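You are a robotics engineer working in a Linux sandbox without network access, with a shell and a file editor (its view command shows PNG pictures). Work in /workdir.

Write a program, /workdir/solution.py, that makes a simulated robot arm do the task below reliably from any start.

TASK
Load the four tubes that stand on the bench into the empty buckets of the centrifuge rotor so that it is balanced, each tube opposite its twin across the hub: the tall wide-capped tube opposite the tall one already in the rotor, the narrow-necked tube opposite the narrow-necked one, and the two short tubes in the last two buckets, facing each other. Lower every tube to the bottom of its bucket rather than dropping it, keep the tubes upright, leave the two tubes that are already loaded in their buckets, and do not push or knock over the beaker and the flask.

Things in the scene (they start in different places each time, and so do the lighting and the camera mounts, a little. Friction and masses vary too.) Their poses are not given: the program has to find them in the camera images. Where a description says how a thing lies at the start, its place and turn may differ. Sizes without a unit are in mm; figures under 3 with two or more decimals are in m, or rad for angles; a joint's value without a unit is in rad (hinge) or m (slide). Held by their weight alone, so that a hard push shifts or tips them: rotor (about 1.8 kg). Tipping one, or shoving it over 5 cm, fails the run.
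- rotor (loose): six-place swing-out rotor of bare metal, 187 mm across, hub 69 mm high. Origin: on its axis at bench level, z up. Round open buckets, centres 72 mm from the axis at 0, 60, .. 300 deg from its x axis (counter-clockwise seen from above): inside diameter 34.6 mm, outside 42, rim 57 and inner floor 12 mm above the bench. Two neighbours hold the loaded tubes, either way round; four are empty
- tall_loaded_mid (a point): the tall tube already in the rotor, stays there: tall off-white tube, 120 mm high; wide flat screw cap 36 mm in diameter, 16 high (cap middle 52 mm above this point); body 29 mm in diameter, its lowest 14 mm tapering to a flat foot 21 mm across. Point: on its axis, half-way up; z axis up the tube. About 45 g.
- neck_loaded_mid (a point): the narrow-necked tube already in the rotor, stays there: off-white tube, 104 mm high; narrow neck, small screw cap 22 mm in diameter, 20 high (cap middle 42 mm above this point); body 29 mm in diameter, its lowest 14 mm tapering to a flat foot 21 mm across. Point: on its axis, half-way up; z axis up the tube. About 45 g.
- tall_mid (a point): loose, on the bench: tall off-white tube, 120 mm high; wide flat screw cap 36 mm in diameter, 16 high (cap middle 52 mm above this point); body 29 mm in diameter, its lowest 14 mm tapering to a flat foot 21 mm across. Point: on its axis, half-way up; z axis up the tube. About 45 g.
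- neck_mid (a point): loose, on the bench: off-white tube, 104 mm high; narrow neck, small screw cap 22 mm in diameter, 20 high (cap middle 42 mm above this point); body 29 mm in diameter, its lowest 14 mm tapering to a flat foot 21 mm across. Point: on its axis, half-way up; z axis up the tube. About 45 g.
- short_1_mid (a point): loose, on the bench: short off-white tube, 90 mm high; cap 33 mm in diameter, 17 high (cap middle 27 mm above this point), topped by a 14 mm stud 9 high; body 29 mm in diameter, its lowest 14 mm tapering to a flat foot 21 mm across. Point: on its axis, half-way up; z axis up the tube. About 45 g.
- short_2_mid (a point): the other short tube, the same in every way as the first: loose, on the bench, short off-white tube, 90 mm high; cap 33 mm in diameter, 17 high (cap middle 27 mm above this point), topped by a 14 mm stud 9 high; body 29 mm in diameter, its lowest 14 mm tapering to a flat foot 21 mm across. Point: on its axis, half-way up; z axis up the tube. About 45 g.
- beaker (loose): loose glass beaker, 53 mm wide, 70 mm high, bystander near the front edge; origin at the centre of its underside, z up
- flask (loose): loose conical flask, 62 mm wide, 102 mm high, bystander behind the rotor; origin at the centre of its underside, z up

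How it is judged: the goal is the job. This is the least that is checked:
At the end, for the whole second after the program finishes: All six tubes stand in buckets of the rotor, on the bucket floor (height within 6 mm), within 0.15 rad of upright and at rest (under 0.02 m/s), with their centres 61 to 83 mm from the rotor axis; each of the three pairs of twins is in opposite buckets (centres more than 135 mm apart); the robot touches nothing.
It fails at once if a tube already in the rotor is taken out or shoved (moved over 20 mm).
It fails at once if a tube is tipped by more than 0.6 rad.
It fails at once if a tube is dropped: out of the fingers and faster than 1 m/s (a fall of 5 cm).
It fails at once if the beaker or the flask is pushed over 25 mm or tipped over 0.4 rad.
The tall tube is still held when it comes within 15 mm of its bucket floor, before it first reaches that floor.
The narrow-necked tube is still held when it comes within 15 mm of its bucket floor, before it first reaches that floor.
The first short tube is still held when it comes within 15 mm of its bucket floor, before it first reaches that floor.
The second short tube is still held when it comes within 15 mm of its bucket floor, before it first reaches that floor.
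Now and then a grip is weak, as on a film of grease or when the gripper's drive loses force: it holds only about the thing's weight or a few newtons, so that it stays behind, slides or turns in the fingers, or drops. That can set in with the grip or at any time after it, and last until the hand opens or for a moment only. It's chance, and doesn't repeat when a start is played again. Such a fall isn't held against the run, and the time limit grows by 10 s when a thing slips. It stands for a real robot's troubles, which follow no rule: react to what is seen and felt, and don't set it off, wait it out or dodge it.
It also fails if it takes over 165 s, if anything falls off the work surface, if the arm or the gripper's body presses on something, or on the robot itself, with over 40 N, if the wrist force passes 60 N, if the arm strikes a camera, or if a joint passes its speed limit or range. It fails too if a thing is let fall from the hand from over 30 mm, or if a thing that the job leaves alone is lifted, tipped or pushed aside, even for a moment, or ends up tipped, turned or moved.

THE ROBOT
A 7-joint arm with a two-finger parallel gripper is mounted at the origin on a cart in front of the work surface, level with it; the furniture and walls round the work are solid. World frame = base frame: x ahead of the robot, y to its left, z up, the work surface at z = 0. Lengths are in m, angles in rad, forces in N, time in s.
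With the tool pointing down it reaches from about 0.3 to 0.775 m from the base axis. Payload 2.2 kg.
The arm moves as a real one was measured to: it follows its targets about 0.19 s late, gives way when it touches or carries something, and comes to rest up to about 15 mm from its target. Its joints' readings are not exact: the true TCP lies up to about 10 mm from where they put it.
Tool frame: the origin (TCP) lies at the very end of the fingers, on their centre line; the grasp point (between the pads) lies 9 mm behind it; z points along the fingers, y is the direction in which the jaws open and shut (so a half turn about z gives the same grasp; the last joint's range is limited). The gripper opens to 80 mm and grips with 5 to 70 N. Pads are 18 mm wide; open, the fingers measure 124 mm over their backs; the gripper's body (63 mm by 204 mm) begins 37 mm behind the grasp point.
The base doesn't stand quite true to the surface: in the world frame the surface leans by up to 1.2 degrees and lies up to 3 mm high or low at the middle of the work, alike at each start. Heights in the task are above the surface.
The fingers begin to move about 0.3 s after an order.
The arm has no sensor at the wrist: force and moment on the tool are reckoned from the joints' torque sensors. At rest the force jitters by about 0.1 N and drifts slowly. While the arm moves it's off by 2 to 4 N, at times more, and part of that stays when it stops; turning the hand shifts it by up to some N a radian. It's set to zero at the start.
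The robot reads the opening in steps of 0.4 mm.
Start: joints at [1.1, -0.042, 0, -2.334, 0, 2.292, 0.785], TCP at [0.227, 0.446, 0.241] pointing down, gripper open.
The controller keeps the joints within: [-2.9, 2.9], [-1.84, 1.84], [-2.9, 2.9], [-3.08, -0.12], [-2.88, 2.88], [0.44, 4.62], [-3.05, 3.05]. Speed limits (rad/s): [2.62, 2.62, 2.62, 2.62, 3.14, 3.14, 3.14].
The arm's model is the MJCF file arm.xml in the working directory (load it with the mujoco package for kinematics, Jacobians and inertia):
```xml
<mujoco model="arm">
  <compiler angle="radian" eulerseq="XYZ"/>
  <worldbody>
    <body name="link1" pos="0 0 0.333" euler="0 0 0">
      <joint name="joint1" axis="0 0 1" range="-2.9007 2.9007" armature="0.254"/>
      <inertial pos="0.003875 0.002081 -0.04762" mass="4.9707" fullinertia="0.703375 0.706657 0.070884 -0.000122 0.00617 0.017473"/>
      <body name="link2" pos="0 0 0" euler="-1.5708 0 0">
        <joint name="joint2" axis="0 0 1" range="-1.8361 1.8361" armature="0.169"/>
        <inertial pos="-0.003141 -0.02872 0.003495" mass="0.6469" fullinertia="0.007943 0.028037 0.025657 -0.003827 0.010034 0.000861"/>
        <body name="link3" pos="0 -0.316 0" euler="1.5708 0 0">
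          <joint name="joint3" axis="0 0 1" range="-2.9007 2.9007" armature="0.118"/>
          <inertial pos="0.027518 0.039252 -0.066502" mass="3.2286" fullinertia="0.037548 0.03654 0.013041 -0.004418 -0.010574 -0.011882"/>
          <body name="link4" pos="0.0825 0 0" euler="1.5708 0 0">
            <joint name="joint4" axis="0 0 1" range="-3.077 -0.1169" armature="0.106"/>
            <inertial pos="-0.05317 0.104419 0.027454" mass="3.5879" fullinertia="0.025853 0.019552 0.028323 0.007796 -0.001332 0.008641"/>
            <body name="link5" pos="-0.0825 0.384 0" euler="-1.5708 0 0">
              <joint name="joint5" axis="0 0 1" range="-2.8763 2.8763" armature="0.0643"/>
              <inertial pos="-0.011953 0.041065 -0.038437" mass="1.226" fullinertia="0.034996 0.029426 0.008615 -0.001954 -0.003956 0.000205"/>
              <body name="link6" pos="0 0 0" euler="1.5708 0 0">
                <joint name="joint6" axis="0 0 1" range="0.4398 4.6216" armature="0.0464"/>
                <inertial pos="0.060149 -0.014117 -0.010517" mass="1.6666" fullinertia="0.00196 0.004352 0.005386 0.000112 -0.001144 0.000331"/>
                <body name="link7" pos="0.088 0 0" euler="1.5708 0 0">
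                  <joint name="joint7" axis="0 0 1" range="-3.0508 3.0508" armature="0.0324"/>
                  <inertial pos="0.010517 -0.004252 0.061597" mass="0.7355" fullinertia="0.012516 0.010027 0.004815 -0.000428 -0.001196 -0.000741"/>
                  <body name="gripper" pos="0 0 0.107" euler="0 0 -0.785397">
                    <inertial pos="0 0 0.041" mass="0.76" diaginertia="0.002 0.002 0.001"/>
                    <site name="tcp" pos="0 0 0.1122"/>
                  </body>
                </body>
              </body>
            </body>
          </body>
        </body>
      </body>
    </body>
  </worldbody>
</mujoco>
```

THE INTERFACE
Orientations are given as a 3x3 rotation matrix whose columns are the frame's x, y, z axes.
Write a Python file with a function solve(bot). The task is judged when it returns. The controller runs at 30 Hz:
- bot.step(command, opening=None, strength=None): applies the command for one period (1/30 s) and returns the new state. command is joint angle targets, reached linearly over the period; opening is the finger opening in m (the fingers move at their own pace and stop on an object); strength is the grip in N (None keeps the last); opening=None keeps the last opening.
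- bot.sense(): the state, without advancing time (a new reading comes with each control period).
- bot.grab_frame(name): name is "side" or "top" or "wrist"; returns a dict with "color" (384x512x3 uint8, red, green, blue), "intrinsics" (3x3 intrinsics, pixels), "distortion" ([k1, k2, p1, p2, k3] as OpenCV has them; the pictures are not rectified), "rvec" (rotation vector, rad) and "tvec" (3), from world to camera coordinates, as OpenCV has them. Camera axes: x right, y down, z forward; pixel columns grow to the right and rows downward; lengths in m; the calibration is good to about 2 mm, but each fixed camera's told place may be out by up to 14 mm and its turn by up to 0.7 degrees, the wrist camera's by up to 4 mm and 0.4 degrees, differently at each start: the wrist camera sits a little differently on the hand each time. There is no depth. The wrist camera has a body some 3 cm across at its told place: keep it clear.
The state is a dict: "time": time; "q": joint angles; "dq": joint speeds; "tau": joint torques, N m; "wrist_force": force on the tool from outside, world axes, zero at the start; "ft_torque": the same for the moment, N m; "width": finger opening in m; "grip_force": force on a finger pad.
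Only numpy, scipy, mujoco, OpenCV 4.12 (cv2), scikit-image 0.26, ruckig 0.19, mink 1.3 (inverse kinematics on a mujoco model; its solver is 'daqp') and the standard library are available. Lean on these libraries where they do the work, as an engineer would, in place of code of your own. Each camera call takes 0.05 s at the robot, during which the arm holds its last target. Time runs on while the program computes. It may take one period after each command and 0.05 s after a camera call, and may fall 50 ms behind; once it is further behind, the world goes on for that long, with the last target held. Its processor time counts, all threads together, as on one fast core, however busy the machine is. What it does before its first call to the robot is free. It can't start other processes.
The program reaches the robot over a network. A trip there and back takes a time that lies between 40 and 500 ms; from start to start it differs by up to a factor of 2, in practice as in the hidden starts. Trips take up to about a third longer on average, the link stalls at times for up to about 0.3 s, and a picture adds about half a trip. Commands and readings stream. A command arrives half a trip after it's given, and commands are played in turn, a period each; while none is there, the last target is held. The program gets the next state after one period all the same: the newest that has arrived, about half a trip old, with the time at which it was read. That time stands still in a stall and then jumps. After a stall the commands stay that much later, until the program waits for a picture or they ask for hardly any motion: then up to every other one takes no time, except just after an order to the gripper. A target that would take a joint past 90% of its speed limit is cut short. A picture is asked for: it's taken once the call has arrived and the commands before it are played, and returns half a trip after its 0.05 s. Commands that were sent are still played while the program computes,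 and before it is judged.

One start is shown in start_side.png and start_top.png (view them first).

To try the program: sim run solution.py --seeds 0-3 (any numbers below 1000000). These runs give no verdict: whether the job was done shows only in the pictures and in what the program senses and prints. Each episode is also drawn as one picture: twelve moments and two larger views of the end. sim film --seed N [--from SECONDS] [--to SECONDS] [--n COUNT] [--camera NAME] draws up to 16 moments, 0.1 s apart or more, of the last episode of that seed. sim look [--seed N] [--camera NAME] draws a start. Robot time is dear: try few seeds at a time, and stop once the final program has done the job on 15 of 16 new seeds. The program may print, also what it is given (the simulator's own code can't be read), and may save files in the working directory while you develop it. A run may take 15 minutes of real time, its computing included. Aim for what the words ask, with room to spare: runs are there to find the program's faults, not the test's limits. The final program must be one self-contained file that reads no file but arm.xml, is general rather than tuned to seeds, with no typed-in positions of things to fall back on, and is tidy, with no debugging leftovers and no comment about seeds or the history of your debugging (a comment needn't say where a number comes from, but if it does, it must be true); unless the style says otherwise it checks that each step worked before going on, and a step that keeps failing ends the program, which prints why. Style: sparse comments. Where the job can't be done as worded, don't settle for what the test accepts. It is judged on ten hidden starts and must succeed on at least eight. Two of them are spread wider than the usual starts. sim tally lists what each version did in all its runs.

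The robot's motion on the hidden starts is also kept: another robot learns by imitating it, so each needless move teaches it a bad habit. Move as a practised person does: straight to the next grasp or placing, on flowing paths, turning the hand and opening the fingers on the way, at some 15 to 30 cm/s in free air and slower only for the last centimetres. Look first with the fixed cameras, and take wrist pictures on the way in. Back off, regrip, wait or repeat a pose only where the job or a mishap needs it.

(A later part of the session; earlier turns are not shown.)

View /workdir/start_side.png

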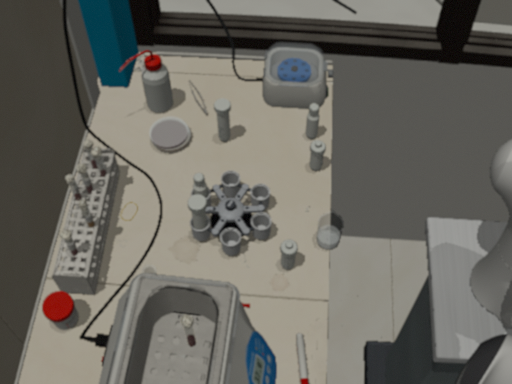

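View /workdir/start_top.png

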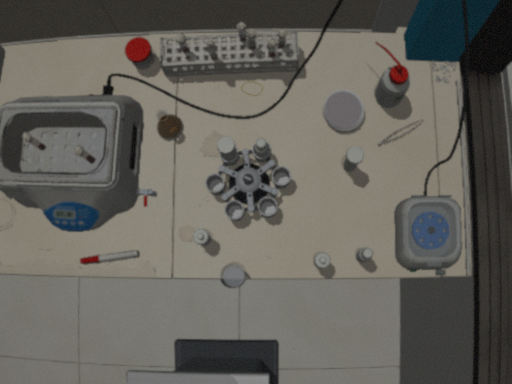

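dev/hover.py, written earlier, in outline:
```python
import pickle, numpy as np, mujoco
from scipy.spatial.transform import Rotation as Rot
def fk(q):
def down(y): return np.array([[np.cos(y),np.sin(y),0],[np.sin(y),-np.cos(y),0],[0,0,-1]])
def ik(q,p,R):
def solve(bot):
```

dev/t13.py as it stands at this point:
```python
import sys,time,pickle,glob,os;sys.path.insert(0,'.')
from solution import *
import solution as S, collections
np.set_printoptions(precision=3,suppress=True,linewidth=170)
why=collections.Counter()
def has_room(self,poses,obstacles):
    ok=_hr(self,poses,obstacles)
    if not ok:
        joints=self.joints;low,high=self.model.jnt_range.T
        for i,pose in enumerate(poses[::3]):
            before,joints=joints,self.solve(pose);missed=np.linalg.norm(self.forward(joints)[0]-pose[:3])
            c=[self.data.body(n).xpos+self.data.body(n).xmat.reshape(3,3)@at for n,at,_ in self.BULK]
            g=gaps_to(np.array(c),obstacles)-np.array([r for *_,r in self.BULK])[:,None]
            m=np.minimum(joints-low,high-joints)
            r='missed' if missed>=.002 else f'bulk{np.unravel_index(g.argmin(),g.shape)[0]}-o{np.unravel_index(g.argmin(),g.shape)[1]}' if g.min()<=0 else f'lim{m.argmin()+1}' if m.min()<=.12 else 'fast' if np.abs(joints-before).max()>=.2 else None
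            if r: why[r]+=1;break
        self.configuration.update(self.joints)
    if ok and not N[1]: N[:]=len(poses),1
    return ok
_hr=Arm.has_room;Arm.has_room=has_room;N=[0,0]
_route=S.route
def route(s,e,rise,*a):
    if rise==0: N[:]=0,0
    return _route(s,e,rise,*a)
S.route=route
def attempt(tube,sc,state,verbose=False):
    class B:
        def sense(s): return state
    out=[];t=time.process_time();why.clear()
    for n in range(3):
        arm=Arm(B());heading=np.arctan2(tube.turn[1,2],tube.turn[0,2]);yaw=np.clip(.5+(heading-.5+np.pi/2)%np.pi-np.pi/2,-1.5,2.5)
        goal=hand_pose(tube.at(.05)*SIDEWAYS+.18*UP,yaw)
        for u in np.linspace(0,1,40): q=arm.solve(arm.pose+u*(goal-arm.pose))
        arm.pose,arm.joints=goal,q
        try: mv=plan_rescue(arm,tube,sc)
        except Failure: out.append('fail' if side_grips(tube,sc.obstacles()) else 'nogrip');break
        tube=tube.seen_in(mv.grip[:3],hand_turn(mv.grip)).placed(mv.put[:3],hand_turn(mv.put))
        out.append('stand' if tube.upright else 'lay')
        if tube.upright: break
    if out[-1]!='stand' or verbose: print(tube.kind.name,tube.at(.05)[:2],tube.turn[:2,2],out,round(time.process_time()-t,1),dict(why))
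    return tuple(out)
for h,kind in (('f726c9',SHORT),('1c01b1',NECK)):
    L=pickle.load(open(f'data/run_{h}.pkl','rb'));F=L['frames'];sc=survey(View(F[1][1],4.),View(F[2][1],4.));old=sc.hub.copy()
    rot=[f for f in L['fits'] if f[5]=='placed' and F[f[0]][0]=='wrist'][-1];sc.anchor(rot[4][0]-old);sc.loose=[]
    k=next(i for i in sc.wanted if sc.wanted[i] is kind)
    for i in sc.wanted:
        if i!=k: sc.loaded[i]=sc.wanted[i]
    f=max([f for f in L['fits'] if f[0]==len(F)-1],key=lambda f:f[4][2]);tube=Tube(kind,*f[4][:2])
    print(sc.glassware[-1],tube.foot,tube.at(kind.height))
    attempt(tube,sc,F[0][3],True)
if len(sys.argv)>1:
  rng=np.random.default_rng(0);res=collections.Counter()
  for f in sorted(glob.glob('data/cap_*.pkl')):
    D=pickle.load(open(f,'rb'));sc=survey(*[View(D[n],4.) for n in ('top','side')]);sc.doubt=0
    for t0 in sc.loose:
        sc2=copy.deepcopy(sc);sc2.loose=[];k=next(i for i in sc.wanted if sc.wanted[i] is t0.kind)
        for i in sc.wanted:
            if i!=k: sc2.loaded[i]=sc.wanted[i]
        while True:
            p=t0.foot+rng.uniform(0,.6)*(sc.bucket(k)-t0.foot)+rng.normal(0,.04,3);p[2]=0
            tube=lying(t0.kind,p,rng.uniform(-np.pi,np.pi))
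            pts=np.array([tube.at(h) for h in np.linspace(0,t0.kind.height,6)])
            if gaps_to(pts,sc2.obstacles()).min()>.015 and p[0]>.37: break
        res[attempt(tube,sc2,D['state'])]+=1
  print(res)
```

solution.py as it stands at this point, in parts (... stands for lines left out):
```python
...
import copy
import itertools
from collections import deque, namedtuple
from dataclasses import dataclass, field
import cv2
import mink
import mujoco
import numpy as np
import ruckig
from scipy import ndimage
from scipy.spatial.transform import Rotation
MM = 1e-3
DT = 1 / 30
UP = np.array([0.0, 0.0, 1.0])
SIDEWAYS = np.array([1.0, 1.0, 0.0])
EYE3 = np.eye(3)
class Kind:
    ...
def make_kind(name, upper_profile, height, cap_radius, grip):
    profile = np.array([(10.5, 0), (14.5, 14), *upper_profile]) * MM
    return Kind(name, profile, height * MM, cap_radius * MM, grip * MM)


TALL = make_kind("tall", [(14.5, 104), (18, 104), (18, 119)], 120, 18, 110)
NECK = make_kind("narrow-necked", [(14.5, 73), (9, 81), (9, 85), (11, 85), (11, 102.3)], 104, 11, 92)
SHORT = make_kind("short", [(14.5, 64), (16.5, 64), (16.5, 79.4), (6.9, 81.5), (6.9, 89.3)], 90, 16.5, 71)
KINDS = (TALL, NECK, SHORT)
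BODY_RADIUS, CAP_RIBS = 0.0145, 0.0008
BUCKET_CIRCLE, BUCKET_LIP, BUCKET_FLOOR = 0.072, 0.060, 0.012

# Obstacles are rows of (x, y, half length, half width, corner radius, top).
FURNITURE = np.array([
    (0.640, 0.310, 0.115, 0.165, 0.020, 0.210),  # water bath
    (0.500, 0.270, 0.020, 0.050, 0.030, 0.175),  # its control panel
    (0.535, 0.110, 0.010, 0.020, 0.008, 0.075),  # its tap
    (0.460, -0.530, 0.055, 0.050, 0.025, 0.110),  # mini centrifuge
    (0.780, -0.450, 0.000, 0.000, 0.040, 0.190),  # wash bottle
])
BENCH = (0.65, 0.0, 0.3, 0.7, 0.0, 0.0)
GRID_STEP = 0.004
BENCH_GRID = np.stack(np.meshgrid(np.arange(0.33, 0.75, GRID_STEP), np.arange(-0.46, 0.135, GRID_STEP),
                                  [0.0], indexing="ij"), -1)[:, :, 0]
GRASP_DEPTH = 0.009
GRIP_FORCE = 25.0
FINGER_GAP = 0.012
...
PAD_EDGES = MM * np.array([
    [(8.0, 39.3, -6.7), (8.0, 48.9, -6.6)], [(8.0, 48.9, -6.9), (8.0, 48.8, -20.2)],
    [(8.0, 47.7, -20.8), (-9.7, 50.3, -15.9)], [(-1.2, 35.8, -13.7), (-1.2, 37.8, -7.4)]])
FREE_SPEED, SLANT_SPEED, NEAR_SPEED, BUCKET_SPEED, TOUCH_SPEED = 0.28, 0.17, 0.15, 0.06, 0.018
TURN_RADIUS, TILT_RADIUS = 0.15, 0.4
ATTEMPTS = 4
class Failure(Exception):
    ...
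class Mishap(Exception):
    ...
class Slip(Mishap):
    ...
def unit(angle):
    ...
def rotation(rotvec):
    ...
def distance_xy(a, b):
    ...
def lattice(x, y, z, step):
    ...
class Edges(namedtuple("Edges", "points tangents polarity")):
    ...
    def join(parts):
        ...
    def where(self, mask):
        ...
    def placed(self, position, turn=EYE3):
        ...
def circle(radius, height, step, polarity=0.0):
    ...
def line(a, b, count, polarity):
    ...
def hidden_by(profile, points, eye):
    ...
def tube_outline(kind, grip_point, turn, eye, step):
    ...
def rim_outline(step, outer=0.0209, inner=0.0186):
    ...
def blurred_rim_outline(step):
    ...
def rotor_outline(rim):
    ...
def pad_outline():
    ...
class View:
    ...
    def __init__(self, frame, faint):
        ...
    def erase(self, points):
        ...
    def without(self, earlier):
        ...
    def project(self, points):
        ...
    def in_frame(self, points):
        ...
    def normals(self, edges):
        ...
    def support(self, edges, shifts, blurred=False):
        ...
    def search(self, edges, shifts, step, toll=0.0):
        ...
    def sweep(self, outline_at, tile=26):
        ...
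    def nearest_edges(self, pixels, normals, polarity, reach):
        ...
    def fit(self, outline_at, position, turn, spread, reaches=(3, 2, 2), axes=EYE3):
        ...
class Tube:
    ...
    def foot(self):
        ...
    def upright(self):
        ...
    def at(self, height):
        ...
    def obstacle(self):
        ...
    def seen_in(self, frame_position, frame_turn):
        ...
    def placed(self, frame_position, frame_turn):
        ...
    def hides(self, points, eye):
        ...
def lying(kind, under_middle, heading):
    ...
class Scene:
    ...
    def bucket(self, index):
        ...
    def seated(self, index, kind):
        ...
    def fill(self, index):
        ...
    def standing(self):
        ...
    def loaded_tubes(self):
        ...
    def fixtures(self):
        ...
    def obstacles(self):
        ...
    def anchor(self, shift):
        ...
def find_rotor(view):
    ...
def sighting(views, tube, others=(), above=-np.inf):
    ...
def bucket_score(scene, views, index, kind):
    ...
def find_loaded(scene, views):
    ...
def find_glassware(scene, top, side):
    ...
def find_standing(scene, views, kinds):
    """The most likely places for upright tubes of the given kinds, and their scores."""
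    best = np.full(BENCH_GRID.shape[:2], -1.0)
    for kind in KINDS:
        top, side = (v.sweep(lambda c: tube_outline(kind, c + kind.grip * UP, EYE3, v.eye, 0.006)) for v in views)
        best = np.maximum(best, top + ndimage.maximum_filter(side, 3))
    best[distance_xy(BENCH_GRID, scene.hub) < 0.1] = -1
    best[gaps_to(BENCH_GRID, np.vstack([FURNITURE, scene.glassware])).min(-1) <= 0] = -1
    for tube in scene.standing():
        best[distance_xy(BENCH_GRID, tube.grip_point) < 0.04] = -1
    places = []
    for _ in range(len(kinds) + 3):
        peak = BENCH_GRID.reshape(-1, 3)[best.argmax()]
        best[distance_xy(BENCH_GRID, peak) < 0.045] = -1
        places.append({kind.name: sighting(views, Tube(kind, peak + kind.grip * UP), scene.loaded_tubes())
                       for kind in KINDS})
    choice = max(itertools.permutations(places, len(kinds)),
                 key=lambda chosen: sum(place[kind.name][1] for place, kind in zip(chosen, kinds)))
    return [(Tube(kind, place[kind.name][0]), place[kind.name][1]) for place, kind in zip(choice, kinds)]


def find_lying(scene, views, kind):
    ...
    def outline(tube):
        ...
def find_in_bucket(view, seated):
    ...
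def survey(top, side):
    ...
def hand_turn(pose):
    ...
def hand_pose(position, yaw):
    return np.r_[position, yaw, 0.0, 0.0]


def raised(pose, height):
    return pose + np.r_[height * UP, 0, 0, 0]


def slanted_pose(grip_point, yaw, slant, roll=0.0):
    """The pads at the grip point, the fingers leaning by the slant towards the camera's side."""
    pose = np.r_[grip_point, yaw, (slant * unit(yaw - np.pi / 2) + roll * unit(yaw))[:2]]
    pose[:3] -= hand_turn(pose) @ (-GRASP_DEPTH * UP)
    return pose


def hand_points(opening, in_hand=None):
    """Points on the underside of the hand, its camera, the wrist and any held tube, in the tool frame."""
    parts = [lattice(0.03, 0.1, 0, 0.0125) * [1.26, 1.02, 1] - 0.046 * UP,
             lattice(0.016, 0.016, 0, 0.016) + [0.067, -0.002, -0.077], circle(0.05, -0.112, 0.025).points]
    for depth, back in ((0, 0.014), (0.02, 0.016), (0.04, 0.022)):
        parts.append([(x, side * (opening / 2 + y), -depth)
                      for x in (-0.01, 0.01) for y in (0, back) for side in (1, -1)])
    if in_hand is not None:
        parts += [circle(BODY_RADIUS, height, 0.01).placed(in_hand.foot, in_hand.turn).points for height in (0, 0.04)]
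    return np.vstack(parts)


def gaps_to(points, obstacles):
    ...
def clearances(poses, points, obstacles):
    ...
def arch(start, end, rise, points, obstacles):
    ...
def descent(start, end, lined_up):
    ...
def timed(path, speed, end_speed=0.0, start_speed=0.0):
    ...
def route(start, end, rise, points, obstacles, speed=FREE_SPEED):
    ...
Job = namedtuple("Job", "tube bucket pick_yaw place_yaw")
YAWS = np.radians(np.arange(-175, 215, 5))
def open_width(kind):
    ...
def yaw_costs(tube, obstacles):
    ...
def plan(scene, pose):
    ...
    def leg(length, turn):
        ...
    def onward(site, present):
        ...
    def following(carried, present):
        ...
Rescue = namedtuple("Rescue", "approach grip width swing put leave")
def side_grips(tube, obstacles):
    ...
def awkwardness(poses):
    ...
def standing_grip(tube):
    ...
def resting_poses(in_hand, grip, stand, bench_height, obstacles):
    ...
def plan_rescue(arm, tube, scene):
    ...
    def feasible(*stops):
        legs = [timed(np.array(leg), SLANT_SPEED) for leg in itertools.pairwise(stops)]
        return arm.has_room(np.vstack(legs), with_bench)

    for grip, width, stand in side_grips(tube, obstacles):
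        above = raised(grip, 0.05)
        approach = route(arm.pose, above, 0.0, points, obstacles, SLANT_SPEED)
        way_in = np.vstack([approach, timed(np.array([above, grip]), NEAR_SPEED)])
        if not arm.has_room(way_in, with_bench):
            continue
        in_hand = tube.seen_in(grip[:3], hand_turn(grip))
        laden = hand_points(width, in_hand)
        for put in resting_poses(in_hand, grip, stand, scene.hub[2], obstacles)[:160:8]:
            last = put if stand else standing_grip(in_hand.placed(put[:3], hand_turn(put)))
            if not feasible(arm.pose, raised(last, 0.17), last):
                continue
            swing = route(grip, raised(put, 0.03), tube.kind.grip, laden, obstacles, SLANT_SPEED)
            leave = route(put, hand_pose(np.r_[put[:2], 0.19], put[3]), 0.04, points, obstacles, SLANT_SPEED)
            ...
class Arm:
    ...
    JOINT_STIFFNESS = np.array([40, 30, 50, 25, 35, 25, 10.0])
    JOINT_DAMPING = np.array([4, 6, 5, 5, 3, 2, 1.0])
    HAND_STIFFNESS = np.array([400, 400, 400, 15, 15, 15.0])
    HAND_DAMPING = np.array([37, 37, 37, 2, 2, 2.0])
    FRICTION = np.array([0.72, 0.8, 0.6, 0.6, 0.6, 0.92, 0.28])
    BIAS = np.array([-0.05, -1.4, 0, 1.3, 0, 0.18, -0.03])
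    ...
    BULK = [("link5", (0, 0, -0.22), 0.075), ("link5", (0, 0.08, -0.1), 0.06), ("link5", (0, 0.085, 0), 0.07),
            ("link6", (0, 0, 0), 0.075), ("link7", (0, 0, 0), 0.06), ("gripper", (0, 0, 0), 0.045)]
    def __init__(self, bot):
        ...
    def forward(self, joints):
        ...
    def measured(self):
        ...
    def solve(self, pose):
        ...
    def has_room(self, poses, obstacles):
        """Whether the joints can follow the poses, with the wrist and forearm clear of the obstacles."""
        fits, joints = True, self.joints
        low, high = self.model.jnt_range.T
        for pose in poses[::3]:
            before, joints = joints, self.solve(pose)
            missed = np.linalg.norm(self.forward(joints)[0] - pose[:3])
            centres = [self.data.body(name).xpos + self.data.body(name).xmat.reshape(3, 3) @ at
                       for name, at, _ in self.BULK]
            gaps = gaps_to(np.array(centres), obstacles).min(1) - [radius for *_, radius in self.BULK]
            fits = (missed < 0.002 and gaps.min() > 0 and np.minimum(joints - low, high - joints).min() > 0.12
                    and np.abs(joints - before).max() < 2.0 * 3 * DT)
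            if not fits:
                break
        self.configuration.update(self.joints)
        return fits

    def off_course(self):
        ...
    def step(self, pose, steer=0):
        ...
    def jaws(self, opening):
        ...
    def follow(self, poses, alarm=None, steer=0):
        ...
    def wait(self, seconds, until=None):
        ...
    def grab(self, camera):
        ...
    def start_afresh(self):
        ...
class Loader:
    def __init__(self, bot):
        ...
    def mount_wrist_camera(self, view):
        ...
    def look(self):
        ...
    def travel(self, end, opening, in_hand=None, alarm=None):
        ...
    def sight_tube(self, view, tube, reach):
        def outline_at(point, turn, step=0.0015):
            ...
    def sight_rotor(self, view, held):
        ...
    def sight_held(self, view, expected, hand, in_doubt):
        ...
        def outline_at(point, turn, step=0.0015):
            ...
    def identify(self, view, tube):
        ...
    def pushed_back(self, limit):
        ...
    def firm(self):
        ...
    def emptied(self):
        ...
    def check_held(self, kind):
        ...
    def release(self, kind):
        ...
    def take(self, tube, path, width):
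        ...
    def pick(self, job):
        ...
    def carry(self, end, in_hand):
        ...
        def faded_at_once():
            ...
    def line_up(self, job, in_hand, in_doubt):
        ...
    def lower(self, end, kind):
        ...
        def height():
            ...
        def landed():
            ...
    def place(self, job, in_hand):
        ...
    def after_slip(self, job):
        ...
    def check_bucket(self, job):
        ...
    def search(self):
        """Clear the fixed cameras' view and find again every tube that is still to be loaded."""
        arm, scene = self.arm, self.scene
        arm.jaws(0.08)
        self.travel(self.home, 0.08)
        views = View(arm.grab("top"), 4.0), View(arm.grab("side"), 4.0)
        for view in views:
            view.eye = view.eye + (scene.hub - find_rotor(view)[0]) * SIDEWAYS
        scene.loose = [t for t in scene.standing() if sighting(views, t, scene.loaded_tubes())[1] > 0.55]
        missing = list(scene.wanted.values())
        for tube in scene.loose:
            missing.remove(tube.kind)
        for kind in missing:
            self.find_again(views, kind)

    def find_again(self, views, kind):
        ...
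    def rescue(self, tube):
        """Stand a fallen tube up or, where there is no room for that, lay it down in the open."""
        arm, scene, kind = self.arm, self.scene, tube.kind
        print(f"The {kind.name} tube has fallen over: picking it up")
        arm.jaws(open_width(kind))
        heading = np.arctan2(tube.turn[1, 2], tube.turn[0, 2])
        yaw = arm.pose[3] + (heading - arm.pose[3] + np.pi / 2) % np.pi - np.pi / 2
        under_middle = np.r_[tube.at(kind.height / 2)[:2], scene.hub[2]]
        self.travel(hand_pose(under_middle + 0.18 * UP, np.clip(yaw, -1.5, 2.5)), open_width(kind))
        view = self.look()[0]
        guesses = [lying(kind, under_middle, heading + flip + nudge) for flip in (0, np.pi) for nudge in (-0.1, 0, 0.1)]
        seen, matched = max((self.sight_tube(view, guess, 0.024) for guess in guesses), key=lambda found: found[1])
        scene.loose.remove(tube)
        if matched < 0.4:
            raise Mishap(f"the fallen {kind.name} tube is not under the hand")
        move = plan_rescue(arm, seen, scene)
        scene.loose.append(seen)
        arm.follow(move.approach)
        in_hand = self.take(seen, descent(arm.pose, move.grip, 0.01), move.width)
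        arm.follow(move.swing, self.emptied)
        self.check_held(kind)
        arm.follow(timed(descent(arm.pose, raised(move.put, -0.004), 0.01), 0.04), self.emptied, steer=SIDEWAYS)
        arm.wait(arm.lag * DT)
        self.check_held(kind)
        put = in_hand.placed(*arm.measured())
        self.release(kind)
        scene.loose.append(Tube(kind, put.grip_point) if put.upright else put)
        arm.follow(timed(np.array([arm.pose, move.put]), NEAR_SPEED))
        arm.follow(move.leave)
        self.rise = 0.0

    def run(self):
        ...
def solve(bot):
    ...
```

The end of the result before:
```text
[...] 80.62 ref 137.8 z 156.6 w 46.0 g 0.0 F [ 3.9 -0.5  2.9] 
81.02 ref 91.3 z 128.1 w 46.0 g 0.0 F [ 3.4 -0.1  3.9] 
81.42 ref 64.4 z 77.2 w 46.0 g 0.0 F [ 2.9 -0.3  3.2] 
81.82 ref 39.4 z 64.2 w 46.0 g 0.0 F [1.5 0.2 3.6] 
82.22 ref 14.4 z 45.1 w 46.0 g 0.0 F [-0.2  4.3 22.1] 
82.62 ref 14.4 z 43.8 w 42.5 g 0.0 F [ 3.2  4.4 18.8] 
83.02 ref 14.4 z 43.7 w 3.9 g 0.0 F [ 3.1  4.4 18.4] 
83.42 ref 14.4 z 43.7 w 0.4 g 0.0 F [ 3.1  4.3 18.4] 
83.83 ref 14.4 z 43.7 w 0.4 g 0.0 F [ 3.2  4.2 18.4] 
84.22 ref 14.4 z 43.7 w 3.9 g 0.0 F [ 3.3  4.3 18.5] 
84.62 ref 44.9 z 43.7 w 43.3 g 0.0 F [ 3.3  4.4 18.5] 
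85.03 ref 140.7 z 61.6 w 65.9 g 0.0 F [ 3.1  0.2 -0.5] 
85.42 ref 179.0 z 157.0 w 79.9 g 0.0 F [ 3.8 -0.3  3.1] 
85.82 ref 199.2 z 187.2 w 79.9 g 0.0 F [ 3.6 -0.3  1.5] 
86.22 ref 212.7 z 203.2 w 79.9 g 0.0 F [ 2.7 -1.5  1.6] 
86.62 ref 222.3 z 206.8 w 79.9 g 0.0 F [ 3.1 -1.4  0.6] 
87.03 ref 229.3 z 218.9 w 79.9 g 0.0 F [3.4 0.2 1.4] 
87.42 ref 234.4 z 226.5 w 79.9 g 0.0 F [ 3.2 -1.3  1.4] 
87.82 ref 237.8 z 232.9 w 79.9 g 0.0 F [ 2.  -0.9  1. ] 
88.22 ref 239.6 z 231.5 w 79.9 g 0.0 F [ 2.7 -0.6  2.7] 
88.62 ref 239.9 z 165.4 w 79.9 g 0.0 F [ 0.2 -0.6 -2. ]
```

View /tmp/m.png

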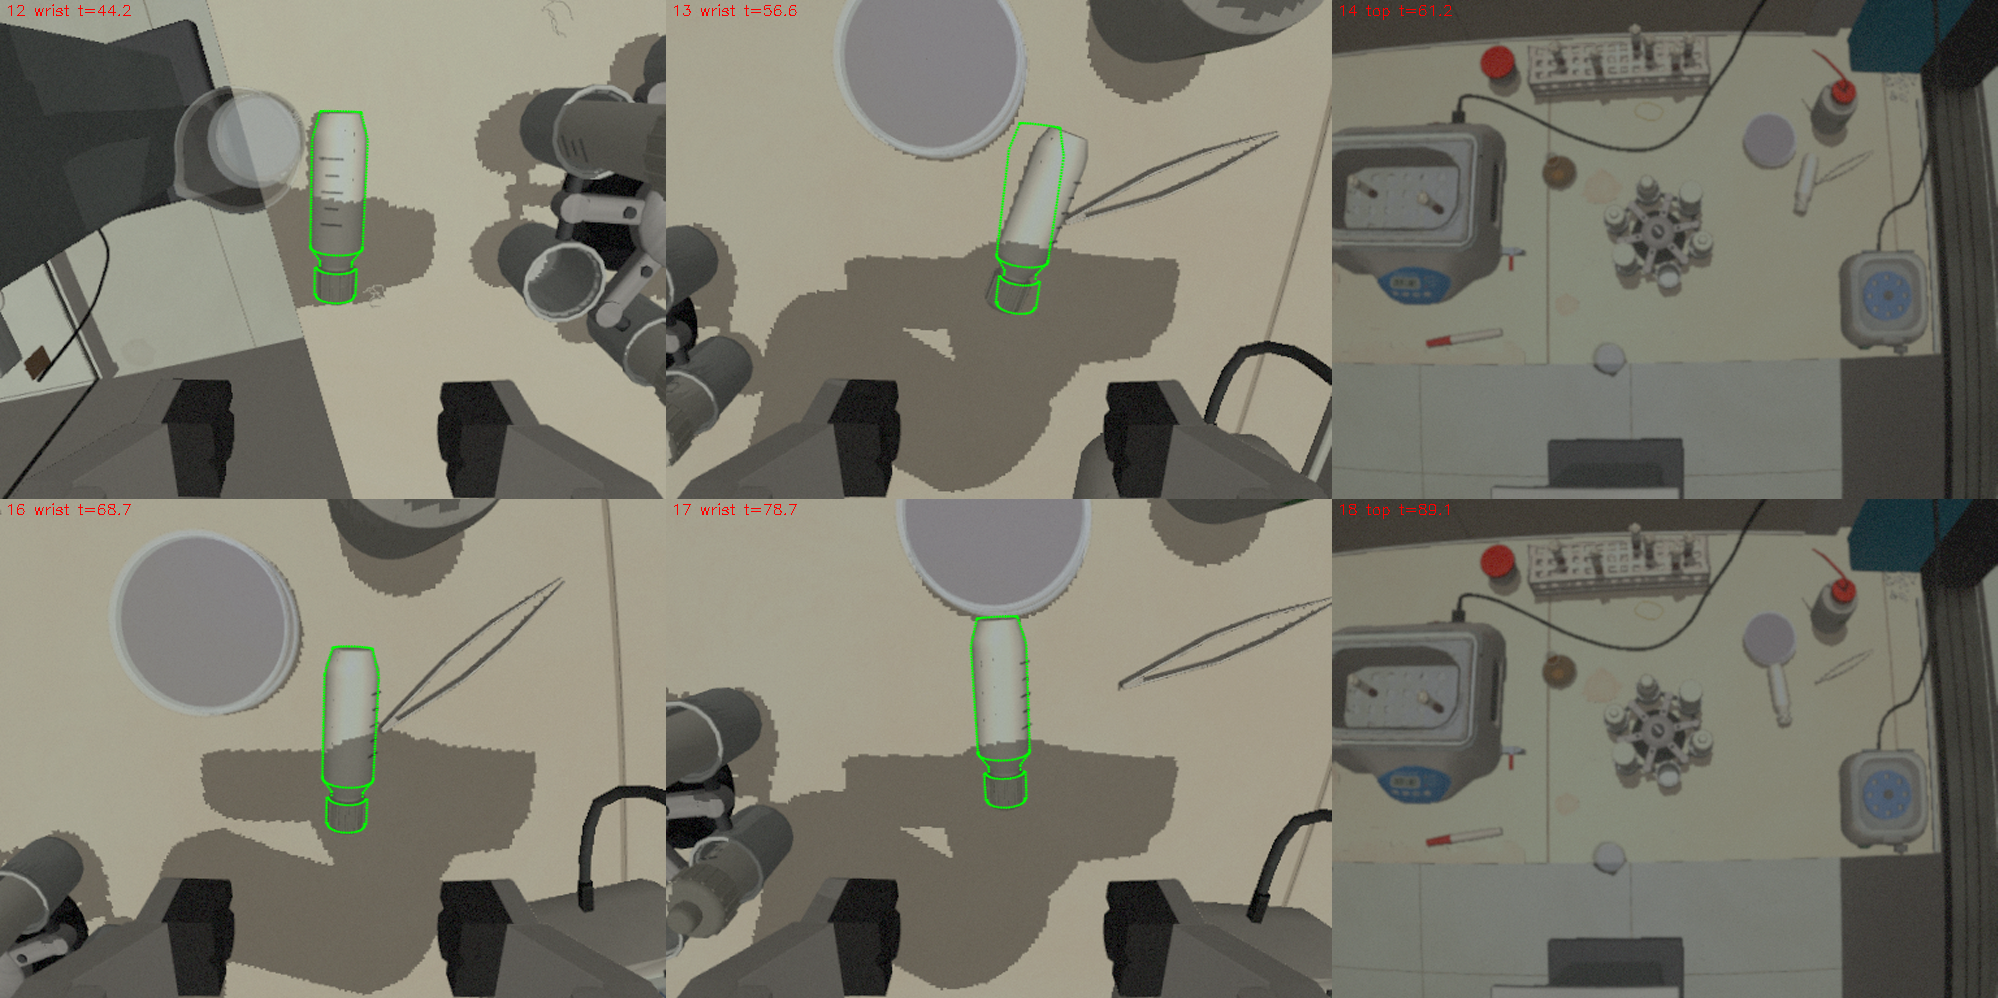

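```bash
cd /workdir && sim film --seed 17 --from 81.5 --to 89 --n 8 ; python - <<'EOF'
import pickle,sys,numpy as np
sys.path.insert(0,'.');sys.path.insert(0,'dev')
from hover import fk
np.set_printoptions(precision=2,suppress=True,linewidth=200)
L=pickle.load(open('data/run_1c01b1.pkl','rb'))
for s in L['steps'][::6]:
    if 79<s[2]['time'] and s[3] is not None: print(round(s[2]['time'],1),s[3],fk(s[2]['q'])[0],np.array(s[0]),s[2]['ft_torque'])
EOF
```

```text
picture: /workdir/pics/part_2_17.png
79.0 [ 0.63 -0.35  0.19  0.09  0.   -0.  ] [ 0.63 -0.35  0.19] [-0.53  0.66  0.02 -1.45  0.02  2.13  0.17] [0.03 0.35 0.33]
79.2 [ 0.63 -0.35  0.18  0.09  0.01 -0.04] [ 0.63 -0.35  0.19] [-0.58  0.6   0.07 -1.56  0.04  2.24  0.13] [0.   0.32 0.31]
79.4 [ 0.63 -0.35  0.18  0.1   0.02 -0.12] [ 0.64 -0.35  0.18] [-0.65  0.57  0.13 -1.65  0.07  2.37  0.09] [-0.2   0.32  0.28]
79.6 [ 0.62 -0.35  0.18  0.1   0.03 -0.21] [ 0.63 -0.36  0.18] [-0.74  0.55  0.22 -1.73  0.1   2.48  0.04] [-0.43  1.02  0.8 ]
79.8 [ 0.62 -0.35  0.18  0.11  0.04 -0.29] [ 0.63 -0.36  0.18] [-0.84  0.55  0.32 -1.8   0.12  2.59 -0.02] [-0.46  0.91  0.57]
80.0 [ 0.62 -0.36  0.17  0.12  0.05 -0.37] [ 0.63 -0.36  0.18] [-0.96  0.58  0.44 -1.85  0.14  2.7  -0.08] [-0.28  1.24  0.88]
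80.2 [ 0.61 -0.36  0.16  0.12  0.07 -0.45] [ 0.62 -0.36  0.17] [-1.1   0.63  0.58 -1.89  0.13  2.82 -0.13] [-0.38  1.17  0.66]
80.4 [ 0.61 -0.36  0.15  0.13  0.08 -0.53] [ 0.62 -0.36  0.17] [-1.22  0.7   0.7  -1.93  0.08  2.92 -0.17] [-0.75  1.62  0.88]
80.6 [ 0.61 -0.36  0.14  0.13  0.09 -0.61] [ 0.61 -0.36  0.16] [-1.32  0.8   0.79 -1.96  0.04  3.03 -0.22] [-0.55  1.55  0.82]
80.8 [ 0.6  -0.36  0.12  0.14  0.1  -0.68] [ 0.61 -0.36  0.14] [-1.37  0.91  0.84 -1.97  0.01  3.11 -0.28] [-0.87  1.76  0.76]
81.0 [ 0.6  -0.36  0.09  0.14  0.11 -0.73] [ 0.6  -0.36  0.13] [-1.38  1.    0.84 -1.94 -0.01  3.16 -0.34] [-0.84  1.79  0.74]
81.2 [ 0.6  -0.36  0.07  0.14  0.11 -0.74] [ 0.6  -0.36  0.11] [-1.34  0.99  0.8  -1.94 -0.01  3.16 -0.33] [-0.81  1.79  0.71]
81.4 [ 0.6  -0.36  0.06  0.14  0.11 -0.74] [ 0.6  -0.36  0.08] [-1.35  1.    0.8  -1.94 -0.01  3.17 -0.34] [-1.01  2.08  0.71]
81.6 [ 0.6  -0.36  0.06  0.14  0.11 -0.74] [ 0.6  -0.36  0.06] [-1.34  1.05  0.8  -1.91 -0.02  3.19 -0.35] [-0.74  1.7   0.45]
81.8 [ 0.6  -0.36  0.04  0.14  0.11 -0.74] [ 0.6  -0.36  0.06] [-1.32  1.12  0.78 -1.87 -0.02  3.2  -0.38] [-0.87  1.65  0.28]
82.0 [ 0.6  -0.36  0.02  0.14  0.11 -0.74] [ 0.6  -0.36  0.06] [-1.31  1.11  0.76 -1.87 -0.02  3.2  -0.39] [-0.88  1.75  0.58]
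82.2 [ 0.6  -0.36  0.01  0.14  0.11 -0.74] [ 0.61 -0.36  0.05] [-1.31  1.12  0.76 -1.87 -0.02  3.21 -0.39] [-1.81  0.9   0.53]
82.4 [ 0.6  -0.36  0.01  0.14  0.11 -0.74] [ 0.61 -0.36  0.04] [-1.31  1.12  0.77 -1.87 -0.02  3.21 -0.39] [-1.41  0.8   0.51]
82.6 [ 0.6  -0.36  0.01  0.14  0.11 -0.74] [ 0.61 -0.36  0.04] [-1.31  1.12  0.77 -1.87 -0.02  3.21 -0.39] [-1.74  0.92  0.61]
82.8 [ 0.6  -0.36  0.01  0.14  0.11 -0.74] [ 0.61 -0.36  0.04] [-1.31  1.12  0.77 -1.87 -0.02  3.21 -0.39] [-1.71  0.84  0.54]
83.0 [ 0.6  -0.36  0.01  0.14  0.11 -0.74] [ 0.61 -0.36  0.04] [-1.31  1.12  0.77 -1.87 -0.02  3.21 -0.39] [-1.69  0.85  0.55]
83.2 [ 0.6  -0.36  0.01  0.14  0.11 -0.74] [ 0.61 -0.36  0.04] [-1.31  1.12  0.77 -1.87 -0.02  3.21 -0.39] [-1.67  0.83  0.57]
83.4 [ 0.6  -0.36  0.01  0.14  0.11 -0.74] [ 0.61 -0.36  0.04] [-1.31  1.12  0.77 -1.87 -0.02  3.21 -0.39] [-1.67  0.84  0.59]
83.6 [ 0.6  -0.36  0.01  0.14  0.11 -0.74] [ 0.61 -0.36  0.04] [-1.31  1.12  0.77 -1.87 -0.02  3.21 -0.39] [-1.68  0.86  0.6 ]
83.8 [ 0.6  -0.36  0.01  0.14  0.11 -0.74] [ 0.61 -0.36  0.04] [-1.31  1.12  0.77 -1.87 -0.02  3.21 -0.39] [-1.68  0.85  0.6 ]
84.0 [ 0.6  -0.36  0.01  0.14  0.11 -0.74] [ 0.61 -0.36  0.04] [-1.31  1.12  0.77 -1.87 -0.02  3.21 -0.39] [-1.69  0.86  0.6 ]
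84.2 [ 0.6  -0.36  0.01  0.14  0.11 -0.74] [ 0.61 -0.36  0.04] [-1.31  1.12  0.77 -1.87 -0.02  3.21 -0.39] [-1.7   0.86  0.61]
84.4 [ 0.6  -0.36  0.02  0.14  0.11 -0.74] [ 0.61 -0.36  0.04] [-1.34  1.04  0.78 -1.92 -0.    3.14 -0.35] [-1.72  0.88  0.59]
84.6 [ 0.6  -0.36  0.04  0.14  0.11 -0.74] [ 0.61 -0.36  0.04] [-1.37  0.91  0.81 -1.99  0.02  3.1  -0.3 ] [-1.7   0.89  0.6 ]
84.8 [ 0.6  -0.36  0.1   0.14  0.11 -0.74] [ 0.61 -0.36  0.04] [-1.42  0.79  0.87 -2.04  0.04  3.05 -0.25] [-0.54  1.31  0.64]
85.0 [ 0.59 -0.34  0.14  0.17  0.1  -0.72] [ 0.6  -0.36  0.06] [-1.47  0.63  0.93 -2.22  0.02  3.1  -0.19] [-0.4   1.68  0.66]
85.2 [ 0.57 -0.29  0.16  0.22  0.1  -0.68] [ 0.6  -0.36  0.11] [-1.52  0.5   1.01 -2.36 -0.01  3.15 -0.13] [-0.4   1.26  0.28]
85.4 [ 0.55 -0.25  0.18  0.28  0.09 -0.64] [ 0.59 -0.33  0.16] [-1.59  0.38  1.13 -2.49 -0.02  3.16 -0.08] [-0.55  1.61  0.7 ]
85.6 [ 0.53 -0.2   0.19  0.33  0.09 -0.6 ] [ 0.57 -0.28  0.18] [-1.73  0.27  1.32 -2.59 -0.05  3.14 -0.01] [-0.26  1.57  0.85]
85.8 [ 0.5  -0.15  0.2   0.39  0.08 -0.55] [ 0.55 -0.23  0.19] [-1.99  0.21  1.64 -2.66 -0.13  3.09  0.1 ] [-0.35  1.55  0.77]
86.0 [ 0.48 -0.11  0.21  0.44  0.07 -0.51] [ 0.53 -0.19  0.2 ] [-2.32  0.24  2.01 -2.73 -0.33  3.05  0.3 ] [-0.22  1.49  0.76]
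86.2 [ 0.46 -0.06  0.21  0.5   0.07 -0.47] [ 0.51 -0.14  0.2 ] [-2.49  0.33  2.25 -2.79 -0.55  2.96  0.52] [-0.04  1.3   0.68]
86.4 [ 0.44 -0.01  0.22  0.56  0.06 -0.42] [ 0.48 -0.09  0.2 ] [-2.49  0.42  2.36 -2.82 -0.71  2.85  0.7 ] [-0.3   1.37  0.66]
86.6 [ 0.42  0.04  0.22  0.61  0.05 -0.38] [ 0.46 -0.05  0.21] [-2.37  0.49  2.38 -2.83 -0.8   2.71  0.85] [0.02 1.26 0.64]
86.8 [ 0.39  0.08  0.23  0.67  0.05 -0.33] [0.44 0.   0.21] [-2.19  0.55  2.36 -2.82 -0.84  2.58  0.97] [0.05 1.33 0.75]
87.0 [ 0.37  0.13  0.23  0.73  0.04 -0.29] [0.42 0.05 0.22] [-1.99  0.58  2.33 -2.78 -0.85  2.45  1.06] [-0.35  1.22  0.62]
87.2 [ 0.35  0.18  0.23  0.78  0.04 -0.25] [0.39 0.09 0.22] [-1.77  0.58  2.29 -2.73 -0.81  2.36  1.13] [-0.06  0.86  0.33]
87.4 [ 0.33  0.22  0.23  0.84  0.03 -0.2 ] [0.37 0.14 0.23] [-1.56  0.51  2.24 -2.66 -0.76  2.3   1.18] [0.04 1.07 0.52]
87.6 [ 0.31  0.27  0.24  0.9   0.02 -0.16] [0.35 0.19 0.23] [-1.36  0.46  2.18 -2.58 -0.69  2.26  1.2 ] [0.12 1.02 0.48]
87.8 [ 0.28  0.32  0.24  0.95  0.02 -0.12] [0.33 0.24 0.23] [-1.2   0.28  2.15 -2.5  -0.54  2.3   1.12] [0.01 0.67 0.27]
88.0 [ 0.26  0.37  0.24  1.01  0.01 -0.07] [0.3  0.29 0.23] [ 2.87 -0.05 -2.87 -2.07  1.41  0.97 -0.6 ] [0.23 0.58 0.16]
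88.2 [ 0.24  0.41  0.24  1.06  0.   -0.03] [0.28 0.33 0.23] [ 1.08 -0.04 -0.01 -2.33 -0.    2.26  0.78] [-0.11  0.61  0.34]
88.4 [ 0.23  0.44  0.24  1.09  0.   -0.  ] [0.26 0.37 0.19] [ 1.11 -0.04 -0.02 -2.31  0.02  2.26  0.75] [0.03 0.05 0.02]
88.6 [ 0.23  0.44  0.24  1.1   0.   -0.  ] [0.28 0.36 0.17] [ 1.11 -0.04 -0.02 -2.31  0.02  2.26  0.76] [-0.12  0.28  0.06]
```

View /workdir/pics/part_2_17.png

```bash
cd /workdir && sim film --seed 17 --from 81.6 --to 83 --n 2 --camera top; sim film --seed 17 --from 81.6 --to 83 --n 2 --camera wrist
```

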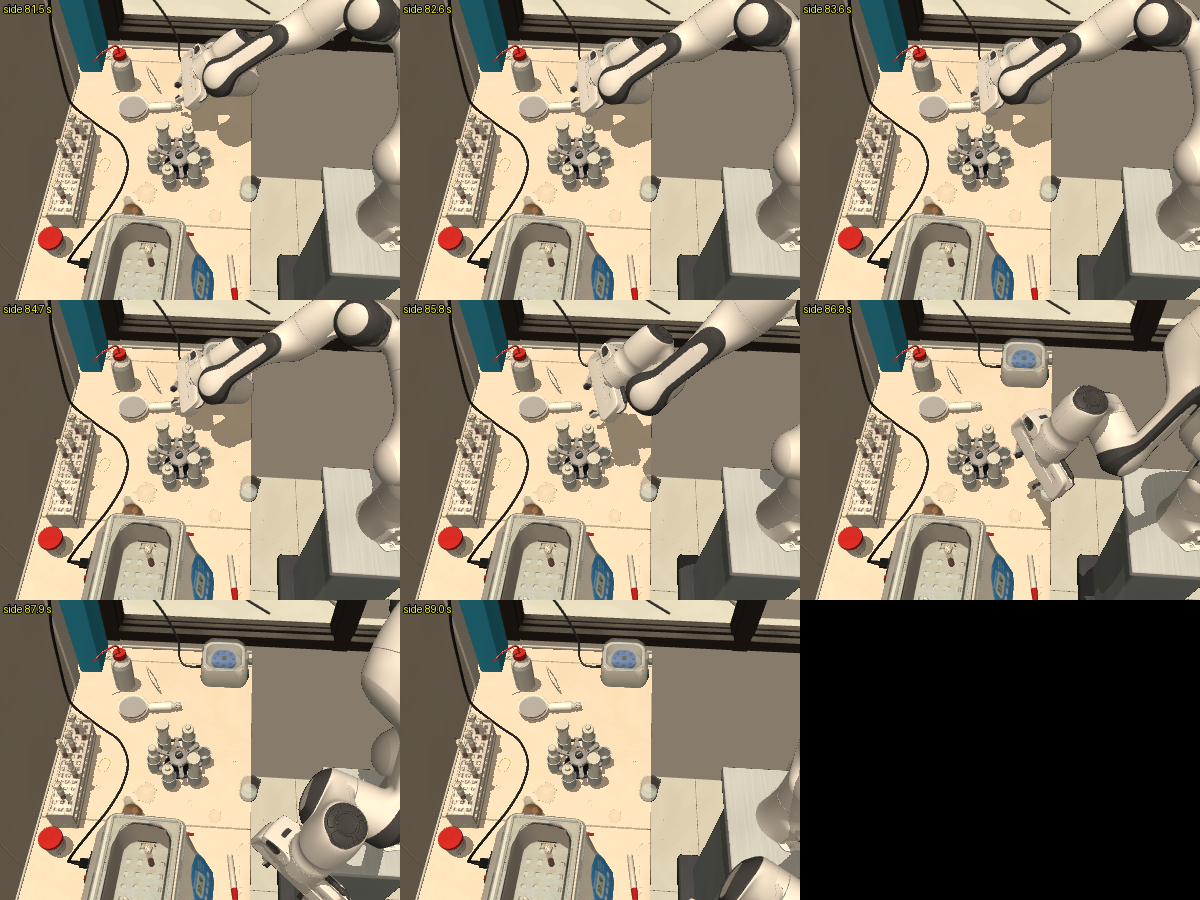

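```text
picture: /workdir/pics/part_3_17.png
picture: /workdir/pics/part_4_17.png
```

```bash
cd /workdir && python -c "
import cv2,numpy as np
a=cv2.imread('pics/part_3_17.png');b=cv2.imread('pics/part_4_17.png');print(a.shape)
cv2.imwrite('/tmp/m.png',np.vstack([a,b]))"
```

View /tmp/m.png

```text
(450, 1200, 3)
```

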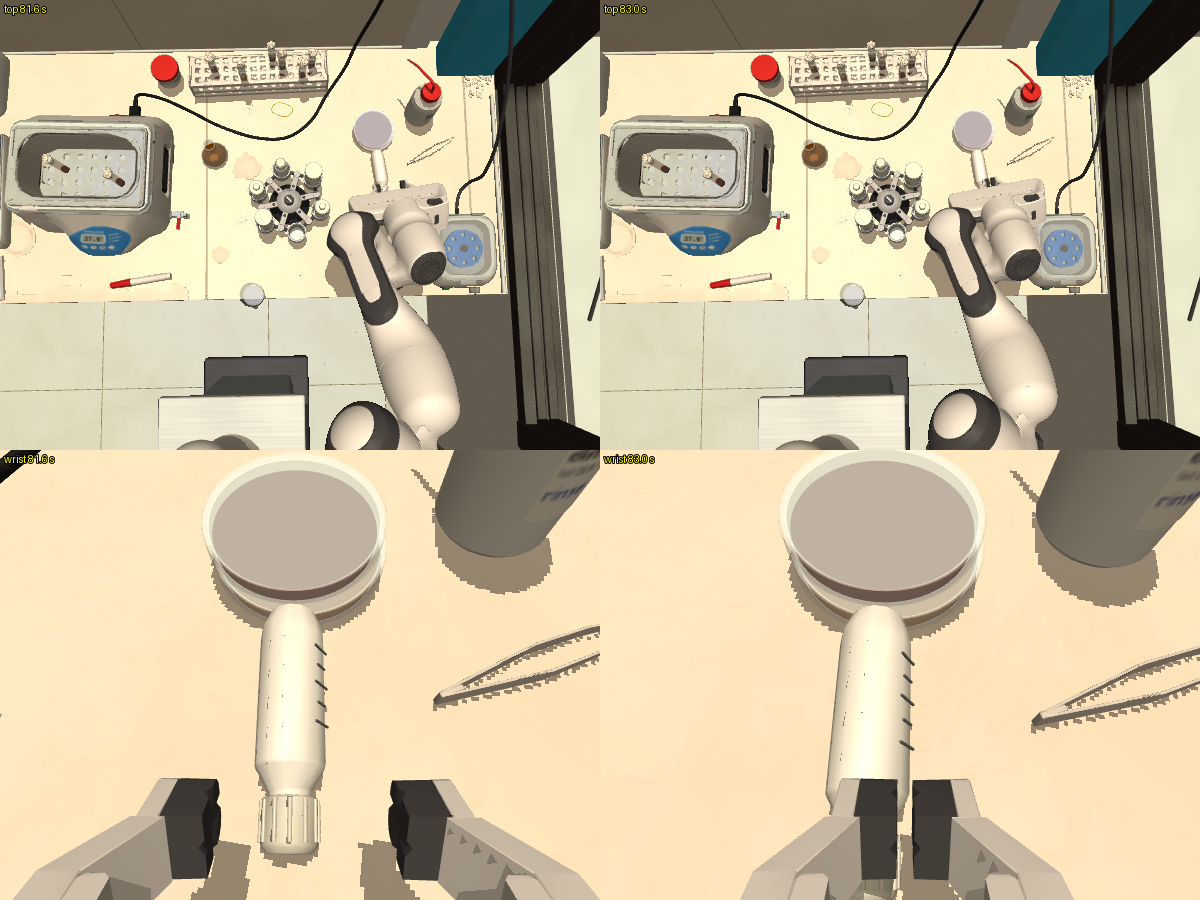

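```bash
cd /workdir && python - <<'EOF'
s = open('solution.py').read()
def rep(a, b):
    global s
    assert s.count(a) == 1, (s.count(a), a)
    s = s.replace(a, b)
rep('''    (0.460, -0.530, 0.055, 0.050, 0.025, 0.110),  # mini centrifuge
''','''    (0.460, -0.530, 0.070, 0.065, 0.010, 0.110),  # mini centrifuge
    (0.730, -0.340, 0.000, 0.000, 0.047, 0.035),  # petri dishes
''')
rep('''gaps_to(BENCH_GRID, np.vstack([FURNITURE, scene.glassware]))''','''gaps_to(BENCH_GRID + 0.045 * UP, np.vstack([FURNITURE, scene.glassware]))''')
rep('''    """Points on the underside of the hand, its camera, the wrist and any held tube, in the tool frame."""
    parts = [lattice(0.03, 0.1, 0, 0.0125) * [1.26, 1.02, 1] - 0.046 * UP,
''','''    """Points on the hand, its camera, the wrist and any held tube, in the tool frame."""
    parts = [lattice(0.03, 0.1, 0, 0.0125) * [1.26, 1.02, 1] - 0.046 * UP,
             lattice(1, 3, 1, 1) * [0.0315, 0.034, 0.02] - 0.09 * UP,
''')
rep('''        arm.jaws(0.08)
        self.travel(self.home, 0.08)
''','''        arm.jaws(0.08)
        if np.linalg.norm(arm.pose[4:]) > 0.25:
            self.travel(levelled(arm.pose), 0.08)
        self.travel(self.home, 0.08)
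''')
rep('''def slanted_pose(''','''def levelled(pose):
    return hand_pose(np.r_[pose[:2], 0.19], pose[3])


def slanted_pose(''')
rep('route(put, hand_pose(np.r_[put[:2], 0.19], put[3]), 0.04,','route(put, levelled(put), 0.04,')
rep('''        guesses = [lying(kind, under_middle, heading + flip + nudge) for flip in (0, np.pi) for nudge in (-0.1, 0, 0.1)]
''','''        guesses = [lying(kind, under_middle, heading + flip + 0.1 * k) for flip in (0, np.pi) for k in range(-3, 4)]
''')
rep('''            fits = (missed < 0.002 and gaps.min() > 0 and np.minimum(joints - low, high - joints).min() > 0.12
                    and np.abs(joints - before).max() < 2.0 * 3 * DT)''','''            fits = (missed < 0.002 and gaps.min() > 0 and np.minimum(joints - low, high - joints).min() > 0.12
                    and np.abs(joints - before).max() < 2.0 * 3 * DT and abs(joints[2]) < 1.2)''')
open('solution.py','w').write(s)
EOF
awk 'length>120 {print FNR": "length}' solution.py; python dev/t13.py all | tail -40; python dev/t4.py 'data/cap_*.pkl' | tail -20
```

```text
short [ 0.455 -0.204] [ 0.999 -0.001] ['fail'] 0.1 {'fast': 1, 'lim7': 1}
narrow-necked [ 0.637 -0.363] [0.113 0.994] ['fail'] 5.0 {'bulk2-o8': 3, 'bulk2-o11': 3, 'bulk2-o12': 1, 'bulk2-o13': 3}
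tall [ 0.504 -0.053] [ 0.853 -0.52 ] ['fail'] 5.7 {'missed': 6, 'lim7': 7}
short [ 0.606 -0.341] [-0.997 -0.062] ['nogrip'] 0.1 {}
short [ 0.501 -0.269] [ 0.732 -0.68 ] ['fail'] 1.5 {'bulk3-o8': 4, 'missed': 6, 'fast': 1}
tall [0.461 0.083] [-0.497 -0.867] ['fail'] 1.6 {'lim7': 4, 'fast': 14, 'bulk2-o8': 1, 'bulk2-o11': 4}
narrow-necked [0.474 0.071] [ 0.424 -0.906] ['fail'] 0.6 {'bulk5-o9': 1, 'missed': 2}
tall [ 0.514 -0.306] [0.8   0.599] ['fail'] 2.7 {'lim7': 15}
short [ 0.64  -0.274] [-0.998  0.037] ['fail'] 3.3 {'bulk3-o11': 4, 'bulk2-o12': 3, 'missed': 1, 'fast': 1}
short [ 0.512 -0.311] [-0.759 -0.649] ['fail'] 2.6 {'fast': 9, 'lim7': 18, 'missed': 4, 'bulk2-o12': 2}
narrow-necked [0.57  0.003] [-0.387  0.922] ['fail'] 3.4 {'bulk2-o0': 9, 'missed': 2, 'fast': 2}
tall [ 0.454 -0.202] [-0.019  0.999] ['nogrip'] 0.1 {}
short [ 0.636 -0.397] [-0.804  0.593] ['fail'] 3.0 {'bulk2-o11': 5, 'missed': 6, 'bulk3-o11': 7, 'bulk2-o8': 1, 'fast': 1}
short [ 0.406 -0.287] [0.455 0.89 ] ['fail'] 4.3 {'fast': 6, 'missed': 8, 'bulk4-o3': 2}
short [ 0.393 -0.299] [0.996 0.076] ['fail'] 1.9 {'lim7': 16, 'fast': 6, 'missed': 2}
tall [ 0.481 -0.019] [0.892 0.45 ] ['nogrip'] 0.1 {}
narrow-necked [ 0.579 -0.302] [0.844 0.536] ['nogrip'] 0.1 {}
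short [ 0.62  -0.285] [0.008 0.999] ['fail'] 1.7 {}
narrow-necked [ 0.522 -0.298] [0.992 0.124] ['fail'] 0.8 {'lim7': 4}
short [ 0.485 -0.047] [-0.999 -0.031] ['fail'] 0.1 {'fast': 1}
short [ 0.534 -0.364] [-0.481 -0.876] ['fail'] 4.2 {'missed': 10, 'bulk2-o8': 1, 'bulk2-o15': 1, 'bulk2-o11': 2, 'bulk2-o12': 2}
narrow-necked [ 0.498 -0.177] [ 0.679 -0.734] ['nogrip'] 0.0 {}
short [ 0.46  -0.024] [ 0.273 -0.961] ['nogrip'] 0.1 {}
tall [ 0.592 -0.23 ] [0.691 0.722] ['fail'] 1.0 {'missed': 2, 'lim7': 1}
narrow-necked [0.534 0.039] [ 0.879 -0.477] ['nogrip'] 0.0 {}
tall [ 0.525 -0.027] [ 0.616 -0.787] ['fail'] 1.7 {'bulk2-o0': 4}
short [ 0.462 -0.296] [ 0.75 -0.66] ['nogrip'] 0.0 {}
short [ 0.469 -0.317] [0.994 0.105] ['fail'] 0.2 {'lim7': 2, 'fast': 2}
narrow-necked [ 0.614 -0.207] [-0.411 -0.912] ['nogrip'] 0.0 {}
short [ 0.427 -0.298] [-0.577  0.816] ['nogrip'] 0.1 {}
tall [ 0.583 -0.372] [-0.066 -0.997] ['fail'] 3.4 {'bulk2-o11': 3, 'missed': 2, 'bulk2-o12': 1}
narrow-necked [ 0.486 -0.079] [ 0.908 -0.419] ['fail'] 2.1 {'missed': 2, 'fast': 4}
narrow-necked [0.542 0.039] [-1.    0.03] ['nogrip'] 0.0 {}
short [0.457 0.022] [-0.958 -0.283] ['fail'] 0.3 {'fast': 5, 'missed': 1}
narrow-necked [ 0.616 -0.334] [0.675 0.738] ['fail'] 5.2 {'bulk4-o3': 6, 'bulk2-o8': 1}
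tall [ 0.432 -0.3  ] [0.701 0.712] ['fail'] 6.2 {'fast': 9, 'lim7': 2, 'missed': 6}
short [ 0.515 -0.264] [-0.787  0.616] ['nogrip'] 0.0 {}
short [ 0.481 -0.167] [0.994 0.106] ['nogrip'] 0.1 {}
short [0.415 0.009] [-0.522 -0.852] ['nogrip'] 0.1 {}
Counter({('fail',): 26, ('lay', 'stand'): 17, ('nogrip',): 14, ('stand',): 7})
9d26aa 0.94 0.07 loaded margin 0.75 [0.5  0.33 0.39 0.36] [0.17 0.32 0.37 0.27] narrow-necked [-30. -40.]
2c7b48 0.92 0.07 loaded margin 0.49 [0.48 0.33 0.32 0.38] [0.24 0.44 0.32 0.36] short [-25.  -5.]
f50aa3 0.93 0.07 loaded margin 0.59 [0.4  0.24 0.48 0.35] [0.21 0.4  0.4  0.31] short [35. 25.]
56d485 0.93 0.07 loaded margin 0.89 [0.55 0.39 0.49 0.38] [0.38 0.45 0.46 0.22] narrow-necked [-100.  -65.]
f61bf5 0.79 0.05 loaded margin 0.61 [0.42 0.38 0.44 0.46] [0.27 0.39 0.42 0.35] short [95. 90.]
4e9500 0.73 0.05 loaded margin 0.49 [0.54 0.31 0.36 0.45] [0.3  0.28 0.34 0.39] short [65. 95.]
5fe789 0.95 0.07 loaded margin 0.55 [0.46 0.29 0.21 0.29] [0.19 0.38 0.39 0.27] short [90. 40.]
ead18d 0.96 0.07 loaded margin 0.52 [0.47 0.34 0.44 0.38] [0.23 0.33 0.39 0.31] short [210.  75.]
c2a3be 0.93 0.07 loaded margin 0.78 [0.49 0.25 0.53 0.34] [0.2  0.34 0.37 0.42] short [25. 10.]
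9c71ba 0.84 0.06 loaded margin 0.69 [0.49 0.35 0.42 0.36] [0.15 0.47 0.43 0.41] short [ 20. -15.]
1402e0 0.83 0.07 loaded margin 0.65 [0.48 0.27 0.38 0.36] [0.36 0.37 0.37 0.3 ] short [120. 120.]
0e6ebc 0.94 0.07 loaded margin 0.35 [0.51 0.34 0.41 0.34] [0.17 0.56 0.29 0.35] short [95. 95.]
169f39 0.98 0.07 loaded margin 0.55 [0.4  0.37 0.41 0.37] [0.29 0.36 0.4  0.36] short [55. 40.]
9904ef 0.86 0.06 loaded margin 0.69 [0.43 0.36 0.46 0.39] [0.15 0.32 0.38 0.35] short [70. 70.]
63c27e 0.81 0.06 loaded margin 0.75 [0.49 0.39 0.48 0.37] [0.36 0.29 0.29 0.37] short [70. 35.]
d9e418 0.91 0.07 loaded margin 0.35 [0.55 0.38 0.41 0.4 ] [0.25 0.4  0.39 0.36] narrow-necked [-105.  -85.]
```

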